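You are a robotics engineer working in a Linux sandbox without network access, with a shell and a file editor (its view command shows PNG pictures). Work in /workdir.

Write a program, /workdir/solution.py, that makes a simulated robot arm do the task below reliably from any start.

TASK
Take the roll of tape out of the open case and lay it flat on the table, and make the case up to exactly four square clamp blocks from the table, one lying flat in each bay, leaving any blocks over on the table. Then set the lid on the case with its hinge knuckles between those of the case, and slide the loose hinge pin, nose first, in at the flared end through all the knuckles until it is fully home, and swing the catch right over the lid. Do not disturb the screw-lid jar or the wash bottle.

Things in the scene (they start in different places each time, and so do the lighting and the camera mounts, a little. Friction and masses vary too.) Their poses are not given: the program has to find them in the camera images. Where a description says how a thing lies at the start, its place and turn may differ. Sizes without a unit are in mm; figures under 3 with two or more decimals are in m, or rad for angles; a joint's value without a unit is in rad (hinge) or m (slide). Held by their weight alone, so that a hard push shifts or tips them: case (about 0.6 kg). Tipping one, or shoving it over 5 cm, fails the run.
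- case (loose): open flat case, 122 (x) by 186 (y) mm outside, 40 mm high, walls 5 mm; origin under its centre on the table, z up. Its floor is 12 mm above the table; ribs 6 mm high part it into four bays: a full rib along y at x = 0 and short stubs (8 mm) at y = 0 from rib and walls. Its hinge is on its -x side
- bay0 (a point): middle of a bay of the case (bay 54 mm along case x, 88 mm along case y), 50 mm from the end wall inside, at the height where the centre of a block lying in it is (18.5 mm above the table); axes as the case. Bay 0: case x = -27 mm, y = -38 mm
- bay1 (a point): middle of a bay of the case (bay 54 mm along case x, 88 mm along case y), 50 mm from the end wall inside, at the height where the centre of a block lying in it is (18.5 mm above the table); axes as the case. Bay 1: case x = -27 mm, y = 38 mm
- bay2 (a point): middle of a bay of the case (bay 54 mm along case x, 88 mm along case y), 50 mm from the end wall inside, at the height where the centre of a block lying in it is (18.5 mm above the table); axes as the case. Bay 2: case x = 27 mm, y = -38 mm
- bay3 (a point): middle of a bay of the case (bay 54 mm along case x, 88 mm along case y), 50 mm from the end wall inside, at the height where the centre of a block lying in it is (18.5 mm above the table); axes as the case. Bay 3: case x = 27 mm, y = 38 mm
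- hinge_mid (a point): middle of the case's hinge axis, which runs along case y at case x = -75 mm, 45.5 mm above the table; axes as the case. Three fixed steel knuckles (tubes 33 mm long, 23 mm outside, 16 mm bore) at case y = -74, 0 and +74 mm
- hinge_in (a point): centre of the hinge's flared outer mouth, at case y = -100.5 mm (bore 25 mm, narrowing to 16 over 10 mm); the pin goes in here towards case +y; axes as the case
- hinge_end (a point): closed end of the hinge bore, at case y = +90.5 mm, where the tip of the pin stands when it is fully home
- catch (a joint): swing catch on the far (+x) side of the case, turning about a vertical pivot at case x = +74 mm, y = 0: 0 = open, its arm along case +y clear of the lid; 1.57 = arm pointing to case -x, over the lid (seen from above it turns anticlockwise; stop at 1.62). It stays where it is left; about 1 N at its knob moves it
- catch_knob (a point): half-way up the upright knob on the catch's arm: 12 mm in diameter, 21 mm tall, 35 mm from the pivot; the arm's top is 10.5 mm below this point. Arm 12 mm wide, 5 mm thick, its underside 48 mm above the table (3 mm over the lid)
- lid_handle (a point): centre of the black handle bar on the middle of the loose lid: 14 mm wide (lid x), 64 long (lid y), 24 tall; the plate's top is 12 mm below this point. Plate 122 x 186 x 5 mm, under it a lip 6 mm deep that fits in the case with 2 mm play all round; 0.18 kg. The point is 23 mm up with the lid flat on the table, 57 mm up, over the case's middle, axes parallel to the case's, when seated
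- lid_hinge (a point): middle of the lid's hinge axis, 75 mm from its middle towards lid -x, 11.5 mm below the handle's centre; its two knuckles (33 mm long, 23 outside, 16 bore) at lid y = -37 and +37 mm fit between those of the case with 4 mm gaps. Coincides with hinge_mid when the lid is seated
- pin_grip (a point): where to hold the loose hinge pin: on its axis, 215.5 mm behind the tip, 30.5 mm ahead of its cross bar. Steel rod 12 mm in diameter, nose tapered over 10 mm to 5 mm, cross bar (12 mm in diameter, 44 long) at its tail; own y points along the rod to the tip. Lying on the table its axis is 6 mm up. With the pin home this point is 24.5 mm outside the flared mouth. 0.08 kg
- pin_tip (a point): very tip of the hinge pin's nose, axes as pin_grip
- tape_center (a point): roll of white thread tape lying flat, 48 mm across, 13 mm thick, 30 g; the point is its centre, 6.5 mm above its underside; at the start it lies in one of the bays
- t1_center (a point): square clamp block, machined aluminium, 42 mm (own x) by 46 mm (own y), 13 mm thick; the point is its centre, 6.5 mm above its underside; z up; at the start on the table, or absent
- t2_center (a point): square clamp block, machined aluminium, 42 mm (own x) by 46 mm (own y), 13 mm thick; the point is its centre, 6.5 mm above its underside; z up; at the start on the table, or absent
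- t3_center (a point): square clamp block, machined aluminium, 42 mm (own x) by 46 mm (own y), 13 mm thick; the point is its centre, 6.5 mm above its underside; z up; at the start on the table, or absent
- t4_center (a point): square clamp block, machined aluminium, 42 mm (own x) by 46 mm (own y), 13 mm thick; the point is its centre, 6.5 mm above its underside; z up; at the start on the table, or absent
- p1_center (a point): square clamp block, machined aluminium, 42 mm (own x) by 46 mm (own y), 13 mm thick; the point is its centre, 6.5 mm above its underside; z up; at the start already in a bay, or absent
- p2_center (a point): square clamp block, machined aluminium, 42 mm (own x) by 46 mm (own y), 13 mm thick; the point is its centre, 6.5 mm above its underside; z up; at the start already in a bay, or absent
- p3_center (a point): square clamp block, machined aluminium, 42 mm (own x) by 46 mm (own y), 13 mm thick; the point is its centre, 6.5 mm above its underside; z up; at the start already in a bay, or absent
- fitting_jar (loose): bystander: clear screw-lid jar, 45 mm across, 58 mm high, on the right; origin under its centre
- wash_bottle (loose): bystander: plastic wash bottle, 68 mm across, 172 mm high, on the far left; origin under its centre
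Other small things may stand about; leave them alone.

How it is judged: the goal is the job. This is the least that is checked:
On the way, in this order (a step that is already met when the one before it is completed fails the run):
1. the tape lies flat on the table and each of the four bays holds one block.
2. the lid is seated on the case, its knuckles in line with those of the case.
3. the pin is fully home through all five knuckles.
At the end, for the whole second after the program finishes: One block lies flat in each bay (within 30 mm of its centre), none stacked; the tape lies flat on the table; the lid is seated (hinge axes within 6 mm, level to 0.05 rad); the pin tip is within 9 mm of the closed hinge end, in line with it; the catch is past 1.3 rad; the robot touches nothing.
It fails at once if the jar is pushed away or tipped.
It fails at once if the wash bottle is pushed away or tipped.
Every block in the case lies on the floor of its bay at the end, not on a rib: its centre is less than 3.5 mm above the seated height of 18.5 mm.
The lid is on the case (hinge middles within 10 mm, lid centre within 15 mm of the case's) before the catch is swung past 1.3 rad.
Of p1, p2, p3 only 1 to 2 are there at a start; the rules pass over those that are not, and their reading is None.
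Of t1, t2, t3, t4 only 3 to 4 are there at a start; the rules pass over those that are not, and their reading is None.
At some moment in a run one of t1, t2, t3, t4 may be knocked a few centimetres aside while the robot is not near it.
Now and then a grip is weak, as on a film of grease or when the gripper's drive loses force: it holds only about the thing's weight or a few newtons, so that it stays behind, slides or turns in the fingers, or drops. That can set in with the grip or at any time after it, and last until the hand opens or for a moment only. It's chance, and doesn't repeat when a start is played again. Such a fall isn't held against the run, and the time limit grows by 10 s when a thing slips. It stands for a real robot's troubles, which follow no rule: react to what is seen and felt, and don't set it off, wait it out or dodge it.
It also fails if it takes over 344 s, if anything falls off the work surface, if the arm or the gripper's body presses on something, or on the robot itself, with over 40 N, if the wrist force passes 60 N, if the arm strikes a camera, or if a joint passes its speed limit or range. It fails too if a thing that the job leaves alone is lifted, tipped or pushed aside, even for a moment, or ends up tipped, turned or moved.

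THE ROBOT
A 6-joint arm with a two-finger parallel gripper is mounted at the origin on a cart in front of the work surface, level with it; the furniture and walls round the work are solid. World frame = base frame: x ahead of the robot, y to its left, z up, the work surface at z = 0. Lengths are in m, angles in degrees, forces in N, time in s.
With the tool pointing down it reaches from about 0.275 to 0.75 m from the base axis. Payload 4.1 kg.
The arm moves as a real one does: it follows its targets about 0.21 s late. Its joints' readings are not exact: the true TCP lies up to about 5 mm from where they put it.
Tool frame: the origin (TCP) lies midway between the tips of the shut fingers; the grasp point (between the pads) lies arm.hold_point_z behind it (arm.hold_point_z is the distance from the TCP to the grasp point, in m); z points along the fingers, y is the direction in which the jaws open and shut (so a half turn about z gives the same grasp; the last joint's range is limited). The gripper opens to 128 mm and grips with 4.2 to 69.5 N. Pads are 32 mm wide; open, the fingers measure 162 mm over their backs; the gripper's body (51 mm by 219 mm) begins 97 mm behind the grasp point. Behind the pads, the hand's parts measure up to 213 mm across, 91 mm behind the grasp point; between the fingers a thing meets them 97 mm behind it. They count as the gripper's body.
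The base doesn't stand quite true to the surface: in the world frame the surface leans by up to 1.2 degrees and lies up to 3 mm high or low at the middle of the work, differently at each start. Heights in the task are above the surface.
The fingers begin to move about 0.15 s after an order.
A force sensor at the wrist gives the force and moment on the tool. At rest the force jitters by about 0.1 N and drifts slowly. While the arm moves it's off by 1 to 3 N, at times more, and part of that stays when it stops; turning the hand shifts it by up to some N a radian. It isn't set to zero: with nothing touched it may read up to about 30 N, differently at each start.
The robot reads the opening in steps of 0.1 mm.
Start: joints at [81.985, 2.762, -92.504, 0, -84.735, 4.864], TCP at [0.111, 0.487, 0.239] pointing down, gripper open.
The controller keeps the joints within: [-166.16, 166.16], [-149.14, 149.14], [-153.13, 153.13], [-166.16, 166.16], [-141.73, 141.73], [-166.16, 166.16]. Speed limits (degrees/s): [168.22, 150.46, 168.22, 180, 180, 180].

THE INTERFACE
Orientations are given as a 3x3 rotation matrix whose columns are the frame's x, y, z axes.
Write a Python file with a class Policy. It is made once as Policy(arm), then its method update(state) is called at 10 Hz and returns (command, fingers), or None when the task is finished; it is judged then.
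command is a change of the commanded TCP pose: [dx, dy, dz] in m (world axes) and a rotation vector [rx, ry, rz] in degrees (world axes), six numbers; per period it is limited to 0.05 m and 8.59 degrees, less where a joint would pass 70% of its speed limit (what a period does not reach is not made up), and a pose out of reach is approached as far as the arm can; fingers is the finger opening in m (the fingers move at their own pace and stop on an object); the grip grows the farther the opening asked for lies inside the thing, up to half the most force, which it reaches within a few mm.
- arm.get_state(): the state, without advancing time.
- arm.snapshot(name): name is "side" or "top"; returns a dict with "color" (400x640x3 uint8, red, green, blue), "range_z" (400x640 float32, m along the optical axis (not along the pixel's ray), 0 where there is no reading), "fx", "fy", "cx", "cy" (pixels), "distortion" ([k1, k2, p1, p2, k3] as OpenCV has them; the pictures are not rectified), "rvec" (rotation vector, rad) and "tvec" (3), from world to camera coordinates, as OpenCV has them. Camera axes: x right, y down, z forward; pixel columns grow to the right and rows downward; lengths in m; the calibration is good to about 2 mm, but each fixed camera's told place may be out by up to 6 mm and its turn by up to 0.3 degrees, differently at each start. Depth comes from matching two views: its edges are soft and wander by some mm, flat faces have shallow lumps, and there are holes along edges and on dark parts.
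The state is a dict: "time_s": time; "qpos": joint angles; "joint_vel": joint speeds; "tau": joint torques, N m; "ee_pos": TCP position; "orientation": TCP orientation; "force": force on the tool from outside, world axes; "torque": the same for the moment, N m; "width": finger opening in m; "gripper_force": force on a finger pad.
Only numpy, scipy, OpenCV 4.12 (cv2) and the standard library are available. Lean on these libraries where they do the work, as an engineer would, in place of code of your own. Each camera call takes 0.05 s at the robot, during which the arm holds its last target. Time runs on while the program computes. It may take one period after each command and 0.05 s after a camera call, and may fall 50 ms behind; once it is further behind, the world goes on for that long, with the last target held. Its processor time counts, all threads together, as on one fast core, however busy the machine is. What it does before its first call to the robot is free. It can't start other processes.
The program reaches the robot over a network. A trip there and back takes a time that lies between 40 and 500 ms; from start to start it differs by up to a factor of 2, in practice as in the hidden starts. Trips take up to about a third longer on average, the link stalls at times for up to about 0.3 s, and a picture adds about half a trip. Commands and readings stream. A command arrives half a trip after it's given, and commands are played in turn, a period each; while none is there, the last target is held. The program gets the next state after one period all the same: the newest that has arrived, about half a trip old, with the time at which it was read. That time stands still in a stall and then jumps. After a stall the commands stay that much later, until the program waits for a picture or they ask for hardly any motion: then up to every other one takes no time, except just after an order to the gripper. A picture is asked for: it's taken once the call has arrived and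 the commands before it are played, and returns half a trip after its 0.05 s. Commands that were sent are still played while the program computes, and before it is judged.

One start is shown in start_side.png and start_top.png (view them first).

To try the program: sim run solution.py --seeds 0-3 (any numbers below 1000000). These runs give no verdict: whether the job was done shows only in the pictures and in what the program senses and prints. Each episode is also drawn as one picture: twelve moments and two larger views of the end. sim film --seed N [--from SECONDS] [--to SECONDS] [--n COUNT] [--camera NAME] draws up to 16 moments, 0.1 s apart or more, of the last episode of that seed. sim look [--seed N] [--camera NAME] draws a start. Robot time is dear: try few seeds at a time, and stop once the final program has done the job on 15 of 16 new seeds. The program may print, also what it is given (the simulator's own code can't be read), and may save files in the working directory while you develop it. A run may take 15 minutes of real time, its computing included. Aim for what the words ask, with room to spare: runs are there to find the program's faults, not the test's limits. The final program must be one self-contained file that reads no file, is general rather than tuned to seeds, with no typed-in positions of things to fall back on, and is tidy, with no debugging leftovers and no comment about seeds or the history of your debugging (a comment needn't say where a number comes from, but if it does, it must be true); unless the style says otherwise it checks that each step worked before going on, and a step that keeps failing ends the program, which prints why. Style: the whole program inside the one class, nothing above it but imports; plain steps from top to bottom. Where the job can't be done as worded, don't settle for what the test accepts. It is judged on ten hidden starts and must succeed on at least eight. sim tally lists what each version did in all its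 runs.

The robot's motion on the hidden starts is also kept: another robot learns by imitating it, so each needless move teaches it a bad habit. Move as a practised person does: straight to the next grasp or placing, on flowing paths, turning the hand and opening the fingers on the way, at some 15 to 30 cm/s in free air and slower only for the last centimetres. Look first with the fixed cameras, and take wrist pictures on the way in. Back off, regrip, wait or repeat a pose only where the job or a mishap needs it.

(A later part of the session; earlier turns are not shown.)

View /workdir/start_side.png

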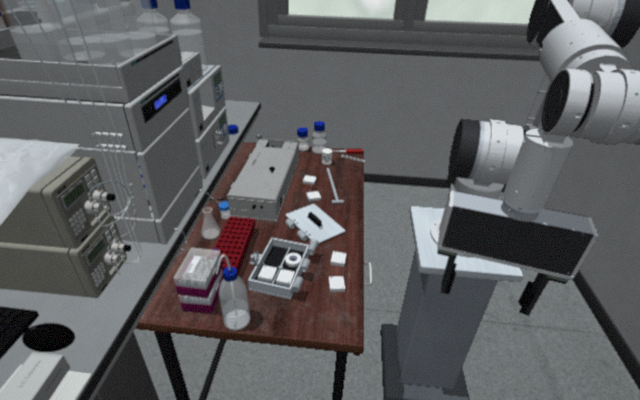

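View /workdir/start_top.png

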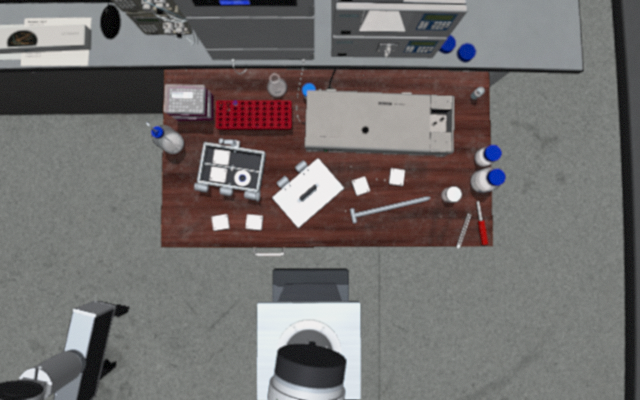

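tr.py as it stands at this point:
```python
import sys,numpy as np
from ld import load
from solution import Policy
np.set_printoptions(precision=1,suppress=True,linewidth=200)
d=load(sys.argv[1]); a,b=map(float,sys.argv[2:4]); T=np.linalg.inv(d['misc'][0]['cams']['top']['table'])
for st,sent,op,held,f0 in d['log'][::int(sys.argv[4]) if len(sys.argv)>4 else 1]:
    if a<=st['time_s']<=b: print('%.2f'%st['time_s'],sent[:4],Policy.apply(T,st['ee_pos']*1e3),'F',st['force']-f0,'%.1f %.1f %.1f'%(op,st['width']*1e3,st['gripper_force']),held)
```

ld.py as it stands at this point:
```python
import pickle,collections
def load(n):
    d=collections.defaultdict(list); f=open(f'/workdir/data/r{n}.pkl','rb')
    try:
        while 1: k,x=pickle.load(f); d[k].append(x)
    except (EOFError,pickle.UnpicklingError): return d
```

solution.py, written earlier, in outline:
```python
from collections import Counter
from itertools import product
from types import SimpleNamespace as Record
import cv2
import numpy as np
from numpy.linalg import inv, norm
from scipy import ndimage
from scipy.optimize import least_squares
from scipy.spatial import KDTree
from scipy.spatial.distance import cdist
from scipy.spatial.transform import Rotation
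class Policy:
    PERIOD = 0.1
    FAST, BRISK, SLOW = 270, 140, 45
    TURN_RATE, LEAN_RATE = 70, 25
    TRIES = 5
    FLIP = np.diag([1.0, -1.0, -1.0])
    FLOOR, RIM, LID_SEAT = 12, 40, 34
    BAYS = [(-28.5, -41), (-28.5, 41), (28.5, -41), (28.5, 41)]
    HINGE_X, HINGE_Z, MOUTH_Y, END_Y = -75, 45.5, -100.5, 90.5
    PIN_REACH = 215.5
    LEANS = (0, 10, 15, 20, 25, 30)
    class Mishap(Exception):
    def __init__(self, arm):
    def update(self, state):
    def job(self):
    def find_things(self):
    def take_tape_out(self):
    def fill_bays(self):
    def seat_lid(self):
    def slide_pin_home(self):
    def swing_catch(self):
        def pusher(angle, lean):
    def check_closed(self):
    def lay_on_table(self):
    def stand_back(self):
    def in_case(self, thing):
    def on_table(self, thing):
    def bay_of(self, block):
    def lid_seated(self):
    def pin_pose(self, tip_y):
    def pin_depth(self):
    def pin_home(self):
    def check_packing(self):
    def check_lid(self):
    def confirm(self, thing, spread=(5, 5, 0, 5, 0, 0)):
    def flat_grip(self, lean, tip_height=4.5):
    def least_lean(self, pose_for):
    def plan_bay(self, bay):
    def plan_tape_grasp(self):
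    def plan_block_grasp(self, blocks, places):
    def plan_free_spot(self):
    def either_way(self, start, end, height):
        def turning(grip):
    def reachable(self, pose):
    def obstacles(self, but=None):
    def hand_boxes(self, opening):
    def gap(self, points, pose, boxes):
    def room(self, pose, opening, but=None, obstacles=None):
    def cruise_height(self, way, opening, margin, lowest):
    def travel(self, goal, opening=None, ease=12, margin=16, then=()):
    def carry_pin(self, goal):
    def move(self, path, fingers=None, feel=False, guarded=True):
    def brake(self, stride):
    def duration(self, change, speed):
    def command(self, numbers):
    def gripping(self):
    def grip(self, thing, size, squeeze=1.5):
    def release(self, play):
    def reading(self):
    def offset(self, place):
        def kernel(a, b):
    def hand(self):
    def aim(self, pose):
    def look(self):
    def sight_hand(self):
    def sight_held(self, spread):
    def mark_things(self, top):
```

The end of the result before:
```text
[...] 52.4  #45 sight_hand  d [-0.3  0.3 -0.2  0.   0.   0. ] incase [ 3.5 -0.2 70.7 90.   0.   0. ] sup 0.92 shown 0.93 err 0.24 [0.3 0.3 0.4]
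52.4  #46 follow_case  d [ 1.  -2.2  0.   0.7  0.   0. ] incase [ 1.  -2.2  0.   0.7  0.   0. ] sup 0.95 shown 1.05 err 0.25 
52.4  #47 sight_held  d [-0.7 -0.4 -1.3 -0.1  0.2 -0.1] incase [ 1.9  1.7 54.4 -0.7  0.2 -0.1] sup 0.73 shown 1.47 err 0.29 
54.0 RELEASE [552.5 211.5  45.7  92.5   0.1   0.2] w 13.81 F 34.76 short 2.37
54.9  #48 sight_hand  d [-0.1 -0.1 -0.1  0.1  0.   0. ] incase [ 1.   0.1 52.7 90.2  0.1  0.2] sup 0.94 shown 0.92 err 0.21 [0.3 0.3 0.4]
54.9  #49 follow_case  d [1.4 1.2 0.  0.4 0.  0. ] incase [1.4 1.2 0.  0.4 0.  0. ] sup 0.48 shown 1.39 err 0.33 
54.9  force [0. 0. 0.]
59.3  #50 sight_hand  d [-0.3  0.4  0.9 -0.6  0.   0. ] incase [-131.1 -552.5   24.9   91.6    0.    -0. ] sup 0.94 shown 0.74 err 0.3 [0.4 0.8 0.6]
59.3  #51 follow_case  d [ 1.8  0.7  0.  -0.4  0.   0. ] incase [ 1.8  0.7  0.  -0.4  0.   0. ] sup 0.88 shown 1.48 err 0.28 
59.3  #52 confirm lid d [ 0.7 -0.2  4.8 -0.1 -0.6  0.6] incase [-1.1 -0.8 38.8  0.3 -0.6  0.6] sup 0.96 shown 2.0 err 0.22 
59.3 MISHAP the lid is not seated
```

```bash
cd /workdir; python3 tr.py 3 28.5 36; python3 tr.py 3 40.5 43;  python3 tr.py 3 51 55; python3 -c "
from ld import load
for n,r,st in load(3)['pics']: print(n,st['time_s'],st['width'],round(st['gripper_force'],1),abs(st['joint_vel']).max().round(2))"; sim film --seed 3 --from 29 --to 36 --n 16 --camera side
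```

```text
28.51 [568.1 149.2  82.2   5.2] [555.2   6.9  83.3] F [ 1.1  0.7 -5.7] 44.5 45.5 34.8 block
28.61 [570.5 176.1  82.1   4.3] [557.7  33.7  83.4] F [ 0.6 -1.2 -6.2] 44.5 45.5 34.7 block
28.72 [572.9 202.6  81.8   3.5] [560.3  62.8  83.2] F [ 0.2 -0.3 -6. ] 44.5 45.5 34.7 block
28.81 [575.  226.   79.9   2.7] [562.5  87.4  83.1] F [ 0.1 -0.7 -5.4] 44.5 45.5 34.7 block
28.90 [576.5 242.9  74.6   2.2] [564.6 112.1  83. ] F [ 0.5  0.1 -5.5] 44.5 45.5 34.7 block
29.01 [577.3 251.9  65.2   1.9] [567.2 141.2  82.9] F [ 1.5 -1.1 -6.2] 44.5 45.5 34.7 block
29.12 [577.6 254.8  52.8   1.8] [569.7 170.2  82.8] F [ 0.3 -1.5 -5.5] 44.5 45.5 34.8 block
29.21 [577.6 255.1  39.7   1.8] [572.  194.2  82.4] F [-0.4 -0.8 -5.5] 44.5 45.5 34.7 block
29.30 [577.6 255.1  28.5   1.8] [574.2 216.2  80.8] F [ 0.2 -0.4 -3.8] 44.5 45.5 34.7 block
29.42 [577.5 255.1  20.1   1.8] [575.9 237.8  75.4] F [ 0.8  0.2 -4.1] 44.5 45.5 34.7 block
29.51 [577.5 255.1  14.7   1.8] [577.  248.   67.5] F [ 0.  -0.2 -4.9] 44.5 45.5 34.7 block
29.60 [577.5 255.1  11.7   1.8] [577.1 252.2  56.7] F [ 0.2  0.1 -5.5] 44.5 45.5 34.8 block
29.68 [577.5 255.1  10.3   1.8] [577.  253.2  46.3] F [ 0.7 -0.4 -5.9] 44.5 45.5 34.7 block
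29.82 [577.5 255.1   9.8   1.8] [576.6 253.3  30.9] F [ 0.4 -0.5 -6.1] 44.5 45.5 34.8 block
29.91 [577.5 255.1   9.8   1.8] [576.6 253.6  22.9] F [ 1.5 -1.4 -5.3] 44.5 45.5 34.7 block
30.02 [577.5 255.1   9.8   1.8] [577.  254.2  16.5] F [ 0.5 -0.6 -5. ] 49.5 45.5 34.7 
30.12 [577.3 255.    9.6   1.8] [577.3 254.7  13.2] F [ 0.2 -0.3 -0.7] 49.5 45.5 34.7 
30.97 [577.3 255.   11.2   1.8] [577.2 255.    9.4] F [0.  0.  0.3] 49.5 49.5 0.0 
31.07 [577.3 254.9  16.1   1.8] [577.2 255.    9.4] F [-0.  -0.   0.1] 49.5 49.5 0.0 
31.17 [577.3 254.9  25.2   1.8] [577.2 255.    9.4] F [ 0.  -0.1  0.2] 49.5 49.5 0.0 
31.27 [577.2 254.2  37.1   2. ] [577.2 255.1   9.3] F [ 0.1 -0.   0.1] 49.5 49.5 0.0 
31.37 [576.3 250.   48.6   3.2] [577.2 255.    9.4] F [ 0.2  0.1 -0.3] 49.5 49.5 0.0 
31.46 [574.1 239.5  56.6   6.3] [576.3 254.6  10.3] F [ 0.2 -0.1 -0.6] 40.0 49.5 0.0 
31.56 [570.2 221.8  60.5  11.3] [575.9 254.4  14.8] F [-0.  -0.2 -0.8] 40.0 49.5 0.0 
31.66 [565.3 199.3  61.7  17.8] [576.4 254.6  23.6] F [-0.   0.  -0.1] 40.0 49.5 0.0 
31.77 [560.1 175.1  61.8  24.8] [577.2 254.4  36.3] F [ 0.4 -0.8 -0.5] 40.0 49.5 0.0 
31.86 [554.8 150.8  62.   31.8] [577.5 251.4  46.7] F [ 0.6  0.6 -0.9] 40.0 48.7 0.0 
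31.97 [549.5 126.5  62.1  38.8] [576.5 241.7  56. ] F [0.5 0.4 0.3] 40.0 41.1 0.0 
32.07 [544.2 102.2  62.2  45.8] [572.9 225.9  60.7] F [0.4 0.1 0.3] 40.0 40.1 0.0 
32.15 [538.9  77.9  62.3  52.8] [568.6 208.6  62.6] F [-0.4  0.6 -0.1] 40.0 40.0 0.0 
32.27 [533.6  53.6  62.5  59.8] [562.5 181.5  63.7] F [0.7 0.2 0.3] 40.0 40.0 0.0 
32.36 [528.5  29.9  62.2  66.6] [557.6 159.4  64.2] F [ 0.1 -0.6  0. ] 40.0 40.0 0.0 
32.47 [524.    9.4  60.2  72.5] [552.  133.1  64.5] F [-0.7 -0.6  0.2] 40.0 40.0 0.0 
32.55 [520.9  -4.9  54.5  76.6] [547.6 112.8  64.6] F [-0.6 -0.7 -1.1] 40.0 40.0 0.0 
32.66 [519.3 -12.1  44.9  78.7] [541.9  86.5  64.7] F [ 0.8 -0.3  0.2] 40.0 40.0 0.0 
32.76 [518.9 -14.2  33.6  79.3] [536.7  62.2  64.8] F [-0.5  0.2 -0.1] 40.0 40.0 0.0 
32.86 [518.8 -14.3  23.6  79.4] [531.8  38.9  64.5] F [-0.5 -0.   0. ] 40.0 40.0 0.0 
32.96 [518.8 -14.3  16.5  79.4] [527.7  18.2  62.8] F [-0.  -1.7  0.2] 40.0 40.0 0.0 
33.06 [518.8 -14.3  12.2  79.4] [524.7   2.4  58.4] F [ 0.2 -1.3  0.8] 40.0 40.0 0.0 
33.17 [518.8 -14.3  10.   79.4] [522.7  -7.7  50. ] F [-0.5 -0.8 -0. ] 40.0 40.0 0.0 
33.27 [518.8 -14.3   9.   79.4] [521.5 -11.8  39.8] F [-0.1 -0.5  0.4] 40.0 40.0 0.0 
33.36 [518.8 -14.3   8.8  79.4] [520.3 -13.   29.6] F [-0.2 -1.3  0.1] 40.0 40.0 0.0 
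33.47 [518.8 -14.3   8.8  79.4] [518.7 -13.2  19.4] F [ 0.1 -0.4 -0.5] 40.0 40.0 0.0 
33.56 [518.8 -14.3   8.8  79.4] [518.2 -13.4  14. ] F [ 0.  -0.6  0. ] 12.5 40.0 0.0 
33.67 [519.  -14.1   9.3  79.4] [518.6 -13.6  11.3] F [-0.4  0.1 -1.5] 12.5 40.0 0.0 lid
34.58 [519.  -14.1  10.9  79.4] [519.  -14.1   9. ] F [ 0.2 -0.1 -0.2] 12.5 13.9 7.4 lid
34.68 [519.  -14.1  15.8  79.4] [519.  -14.1   9. ] F [ 0.2  0.  -0.2] 12.5 13.9 7.4 lid
34.78 [519.  -14.1  24.9  79.4] [519.  -14.1   9. ] F [ 0.4  0.  -0.3] 12.5 13.9 7.4 lid
34.88 [519.1 -14.1  37.3  79.4] [519.  -14.1   8.9] F [ 0.4  0.1 -0.2] 12.5 13.9 7.4 lid
34.98 [519.1 -14.1  51.1  79.4] [518.9 -14.1   8.9] F [ 0.6  0.1 -1.1] 12.5 13.9 7.4 lid
35.08 [519.1 -14.1  65.1  79.4] [517.5 -14.1  10. ] F [-0.5 -0.1 -1.8] 12.5 13.9 7.4 lid
35.18 [519.2 -13.7  78.9  79.4] [516.8 -14.2  14.7] F [-0.5 -0.3 -2.2] 12.5 13.9 7.4 lid
35.28 [519.5 -10.6  91.3  79.6] [517.4 -14.2  24. ] F [-1.7  0.1 -2. ] 12.5 13.8 7.4 lid
35.38 [519.7  -8.7  91.3  79.7] [518.8 -14.1  36.6] F [-0.6  0.3 -0.8] 12.5 12.6 0.0 
35.48 [519.8  -7.9  91.3  79.7] [519.8 -14.   50.6] F [-0.4 -0.3 -0.6] 12.5 12.5 0.0 
35.58 [519.8  -7.9  91.5  79.7] [520.  -14.   63.3] F [-1.   0.4 -0.2] 12.5 12.5 0.0 
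35.67 [519.7  -8.   93.   79.7] [520.  -13.6  76.4] F [ 0.2 -0.7  0.1] 12.5 12.5 0.0 
35.78 [517.7  -9.2  96.8  79.7] [521.3 -11.4  87.4] F [-0.2 -0.5  0.3] 12.5 12.5 0.0 
35.87 [510.9 -13.1 101.7  79.7] [521.5  -9.6  90.6] F [-0.3 -0.4 -0.4] 12.5 12.5 0.0 
35.98 [497.1 -21.  105.9  79.7] [519.9  -8.3  90.6] F [-0.6 -0.1 -0.8] 12.5 12.5 0.0 
40.51 [516.9 -14.3   8.4  79.3] [515.6 -14.2  35.1] F [-0.3  0.2 -0.5] 40.0 40.0 0.0 
40.61 [516.9 -14.3   8.2  79.3] [515.7 -14.3  25.8] F [-1.3 -0.1 -1.1] 40.0 40.0 0.0 
40.71 [516.9 -14.3   8.2  79.3] [516.  -14.4  18.5] F [-0.7  0.1 -1.1] 40.0 40.0 0.0 
40.81 [516.9 -14.3   8.2  79.3] [516.3 -14.4  13.5] F [-0.3  0.3 -1. ] 12.5 40.0 0.0 
40.90 [517.  -14.4   8.4  79.3] [516.6 -14.4  10.8] F [-1.2 -0.2 -1.5] 12.5 40.0 0.0 lid
41.74 [517.  -14.4  10.1  79.3] [517.  -14.4   8.2] F [-0.1 -0.2 -0.1] 12.5 13.9 10.3 lid
41.85 [517.  -14.4  15.   79.3] [516.9 -14.4   8.1] F [ 0.  -0.5  0. ] 12.5 13.9 10.3 lid
41.94 [517.  -14.4  24.1  79.3] [516.9 -14.4   8.1] F [-0.1 -0.3  0.1] 12.5 13.9 10.3 lid
42.05 [517.  -14.4  36.4  79.3] [516.9 -14.3   8.1] F [-0.3 -0.6 -0. ] 12.5 13.9 10.3 lid
42.15 [517.  -14.4  50.3  79.3] [516.7 -14.3   8.1] F [-0.1 -0.  -1.9] 12.5 13.9 10.3 lid
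42.23 [517.  -14.4  64.3  79.3] [515.7 -14.4   8.7] F [-0.6 -0.4 -2.9] 12.5 13.9 10.3 lid
42.34 [517.1 -14.1  78.1  79.3] [514.7 -14.4  13.3] F [-1.  -0.1 -2.5] 12.5 13.9 10.3 lid
42.45 [517.5 -11.   90.4  79.5] [515.3 -14.4  23.1] F [-0.6 -0.4 -3.2] 12.5 13.8 10.2 lid
42.54 [517.7  -9.1  90.4  79.6] [516.6 -14.3  34.6] F [-0.9 -0.3 -0.6] 12.5 12.8 0.0 
42.64 [517.8  -8.3  90.4  79.6] [517.6 -14.2  48.6] F [-1.2  0.2 -0.3] 12.5 12.5 0.0 
42.74 [517.8  -8.3  90.6  79.6] [517.9 -14.2  62.4] F [-0.6  0.1 -0.9] 12.5 12.5 0.0 
42.85 [517.7  -8.4  92.2  79.6] [517.9 -13.2  76.6] F [-1.1 -0.7 -1.1] 12.5 12.5 0.0 
42.94 [516.   -9.4  96.1  79.6] [519.2 -11.3  85.9] F [-0.9  0.4  0.3] 12.5 12.5 0.0 
51.06 [549.5 213.   66.8  91.8] [541.3 188.5 101.2] F [ 0.8  0.9 -1.8] 12.5 13.8 34.7 lid
51.15 [551.7 213.1  65.3  91.8] [543.1 201.5  95.2] F [ 0.5  1.5 -1.2] 12.5 13.8 34.7 lid
51.26 [553.3 213.1  64.3  91.8] [543.7 208.5  85.2] F [ 1.   0.4 -2.6] 12.5 13.8 34.7 lid
51.35 [554.2 213.2  63.8  91.8] [544.4 210.4  77.5] F [ 0.9  0.4 -2.7] 12.5 13.8 34.7 lid
51.45 [554.5 213.2  63.6  91.8] [545.8 211.   71.4] F [ 1.5  0.2 -2.7] 12.5 13.8 34.7 lid
51.56 [554.5 213.2  63.6  91.8] [547.9 211.9  67.5] F [ 1.5  0.7 -2.8] 12.5 13.8 34.7 lid
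51.66 [554.3 213.3  63.4  91.8] [550.7 212.7  66. ] F [-0.6 -0.5 -0.4] 12.5 13.8 34.7 lid
52.51 [554.2 213.1  63.2  91.9] [554.3 213.3  63.4] F [0.2 0.  0.1] 12.5 13.8 34.7 lid
52.60 [553.8 212.8  62.5  92. ] [554.3 213.3  63.4] F [0.2 0.1 0.1] 12.5 13.8 34.7 lid
52.69 [553.3 212.3  61.   92.2] [554.3 213.3  63.4] F [0.1 0.  0.1] 12.5 13.8 34.7 lid
52.80 [552.8 211.8  58.8  92.4] [554.3 213.3  63.3] F [0.2 0.1 0.1] 12.5 13.8 34.7 lid
52.91 [552.5 211.6  56.1  92.5] [554.3 213.3  63.3] F [-0.  -0.1 -0. ] 12.5 13.8 34.7 lid
52.99 [552.5 211.5  53.2  92.5] [554.5 213.4  63.3] F [ 0.1 -0.2  0. ] 12.5 13.8 34.7 lid
53.10 [552.5 211.5  50.2  92.5] [554.5 213.3  62.8] F [0.9 0.3 0.2] 12.5 13.8 34.7 lid
53.18 [552.4 211.5  47.4  92.5] [554.1 212.9  61.7] F [ 0.7 -0.   0. ] 12.5 13.8 34.7 lid
53.30 [552.4 211.5  45.2  92.5] [553.2 212.1  59.1] F [0.9 0.2 0.1] 12.5 13.8 34.7 lid
53.41 [552.4 211.5  43.9  92.5] [552.6 211.7  56.2] F [ 0.8 -0.4 -0. ] 12.5 13.8 34.7 lid
53.51 [552.4 211.5  43.4  92.5] [552.4 211.6  53.3] F [ 0.9 -0.6 -0.2] 12.5 13.8 34.7 lid
53.61 [552.4 211.5  43.3  92.5] [552.4 211.5  50.5] F [ 1.  -0.5  0.1] 12.5 13.8 34.7 lid
53.71 [552.4 211.5  43.3  92.5] [552.4 211.5  47.9] F [-0.5  1.2  7.8] 12.5 13.8 34.7 lid
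53.81 [552.4 211.5  43.3  92.5] [552.5 211.5  46.2] F [-1.4  0.8  6.9] 12.5 13.8 34.8 lid
53.91 [552.5 211.5  45.7  92.5] [552.5 211.5  45.7] F [-8.2  0.7 30.8] 12.5 13.8 34.8 lid
54.00 [552.5 211.5  45.7  92.5] [552.5 211.5  45.7] F [-8.2 -0.2 29.8] 29.8 13.8 34.8 
54.10 [552.6 211.3  45.6  92.5] [552.9 211.5  45.7] F [-8.1 -0.8 25.9] 29.8 13.8 34.8 
top 0.2583 0.128466 0.0 0.16
side 0.625 0.128466 0.0 0.13
top 4.2083 0.058032 0.0 0.72
side 4.5917 0.058032 0.0 0.26
top 6.375 0.048555 0.0 0.24
side 6.7333 0.046683 7.6 0.17
top 9.5917 0.057096 0.0 0.12
side 9.95 0.058734 0.0 0.2
top 12.7417 0.055341 0.0 0.32
side 13.1417 0.045746999999999996 34.8 0.09
top 15.9167 0.049139999999999996 0.0 0.19
side 16.275 0.049725 0.0 0.18
top 19.1333 0.055341 0.0 0.28
side 19.4833 0.045746999999999996 34.8 0.17
top 22.275 0.049257 0.0 0.2
side 22.65 0.049725 0.0 0.11
top 26.0417 0.053703 0.0 0.29
side 26.4083 0.045513 34.8 0.29
top 30.4917 0.048906 0.0 0.73
side 30.8667 0.049491 0.0 0.1
top 34.05 0.025272 0.0 0.27
side 34.4333 0.013923 7.6 0.23
top 37.7583 0.012519 0.0 2.76
side 38.125 0.012519 0.0 0.76
top 41.2833 0.02691 0.0 0.26
side 41.6417 0.013923 10.6 0.18
top 44.9167 0.012519 0.0 2.91
side 45.3167 0.012519 0.0 0.74
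top 48.4833 0.02691 0.0 0.23
side 48.8583 0.013806 34.8 0.12
top 52.0333 0.013806 34.7 0.23
side 52.4083 0.013806 34.7 0.12
top 54.4833 0.025506 0.0 0.4
side 54.8583 0.029835 0.0 0.16
top 58.9083 0.036036 0.0 0.29
side 59.275 0.036036 0.0 0.15
picture: /workdir/pics/part_0_3.png
```

```bash
cd /workdir; cat > sh.py <<'E'
import sys,numpy as np,cv2
from ld import load
from solution import Policy,Record
# sh.py seed t0 t1 [fit numbers...]
d=load(sys.argv[1]); a,b=map(float,sys.argv[2:4]); fits=[d['fits'][int(k)] for k in sys.argv[4:]]; cams=d['misc'][0]['cams']; rows=[]
for i in range(0,len(d['pics'])-1):
    if d['pics'][i][0]!='top' or d['pics'][i+1][0]!='side' or not a<=d['pics'][i+1][2]['time_s']<=b: continue
    row=[]
    for (n,r,st),(x0,y0,w,h) in zip(d['pics'][i:i+2],((135,105,380,170),(215,150,170,170))):
        im=cv2.resize(r['color'][y0:y0+h,x0:x0+w,::-1],None,fx=3,fy=3,interpolation=cv2.INTER_CUBIC)
        for k,e,P in fits:
            if k==i+2:
                for u in (Policy.project(Record(**cams[n]),Policy.apply(P,e[:,0]))-[x0,y0]+.5)*3: cv2.circle(im,tuple(u.astype(int)),0,(0,255,0))
        cv2.putText(im,'%.1f'%st['time_s'],(5,20),0,.7,(0,255,255),2); row.append(im)
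    rows.append(np.hstack(row))
cv2.imwrite('m.png',np.vstack(rows[:4]))
E
python3 sh.py 3 30 35; cp m.png m2.png; python3 sh.py 3 52 60 46 47 49 51 52
```

View /workdir/m2.png

View /workdir/m.png

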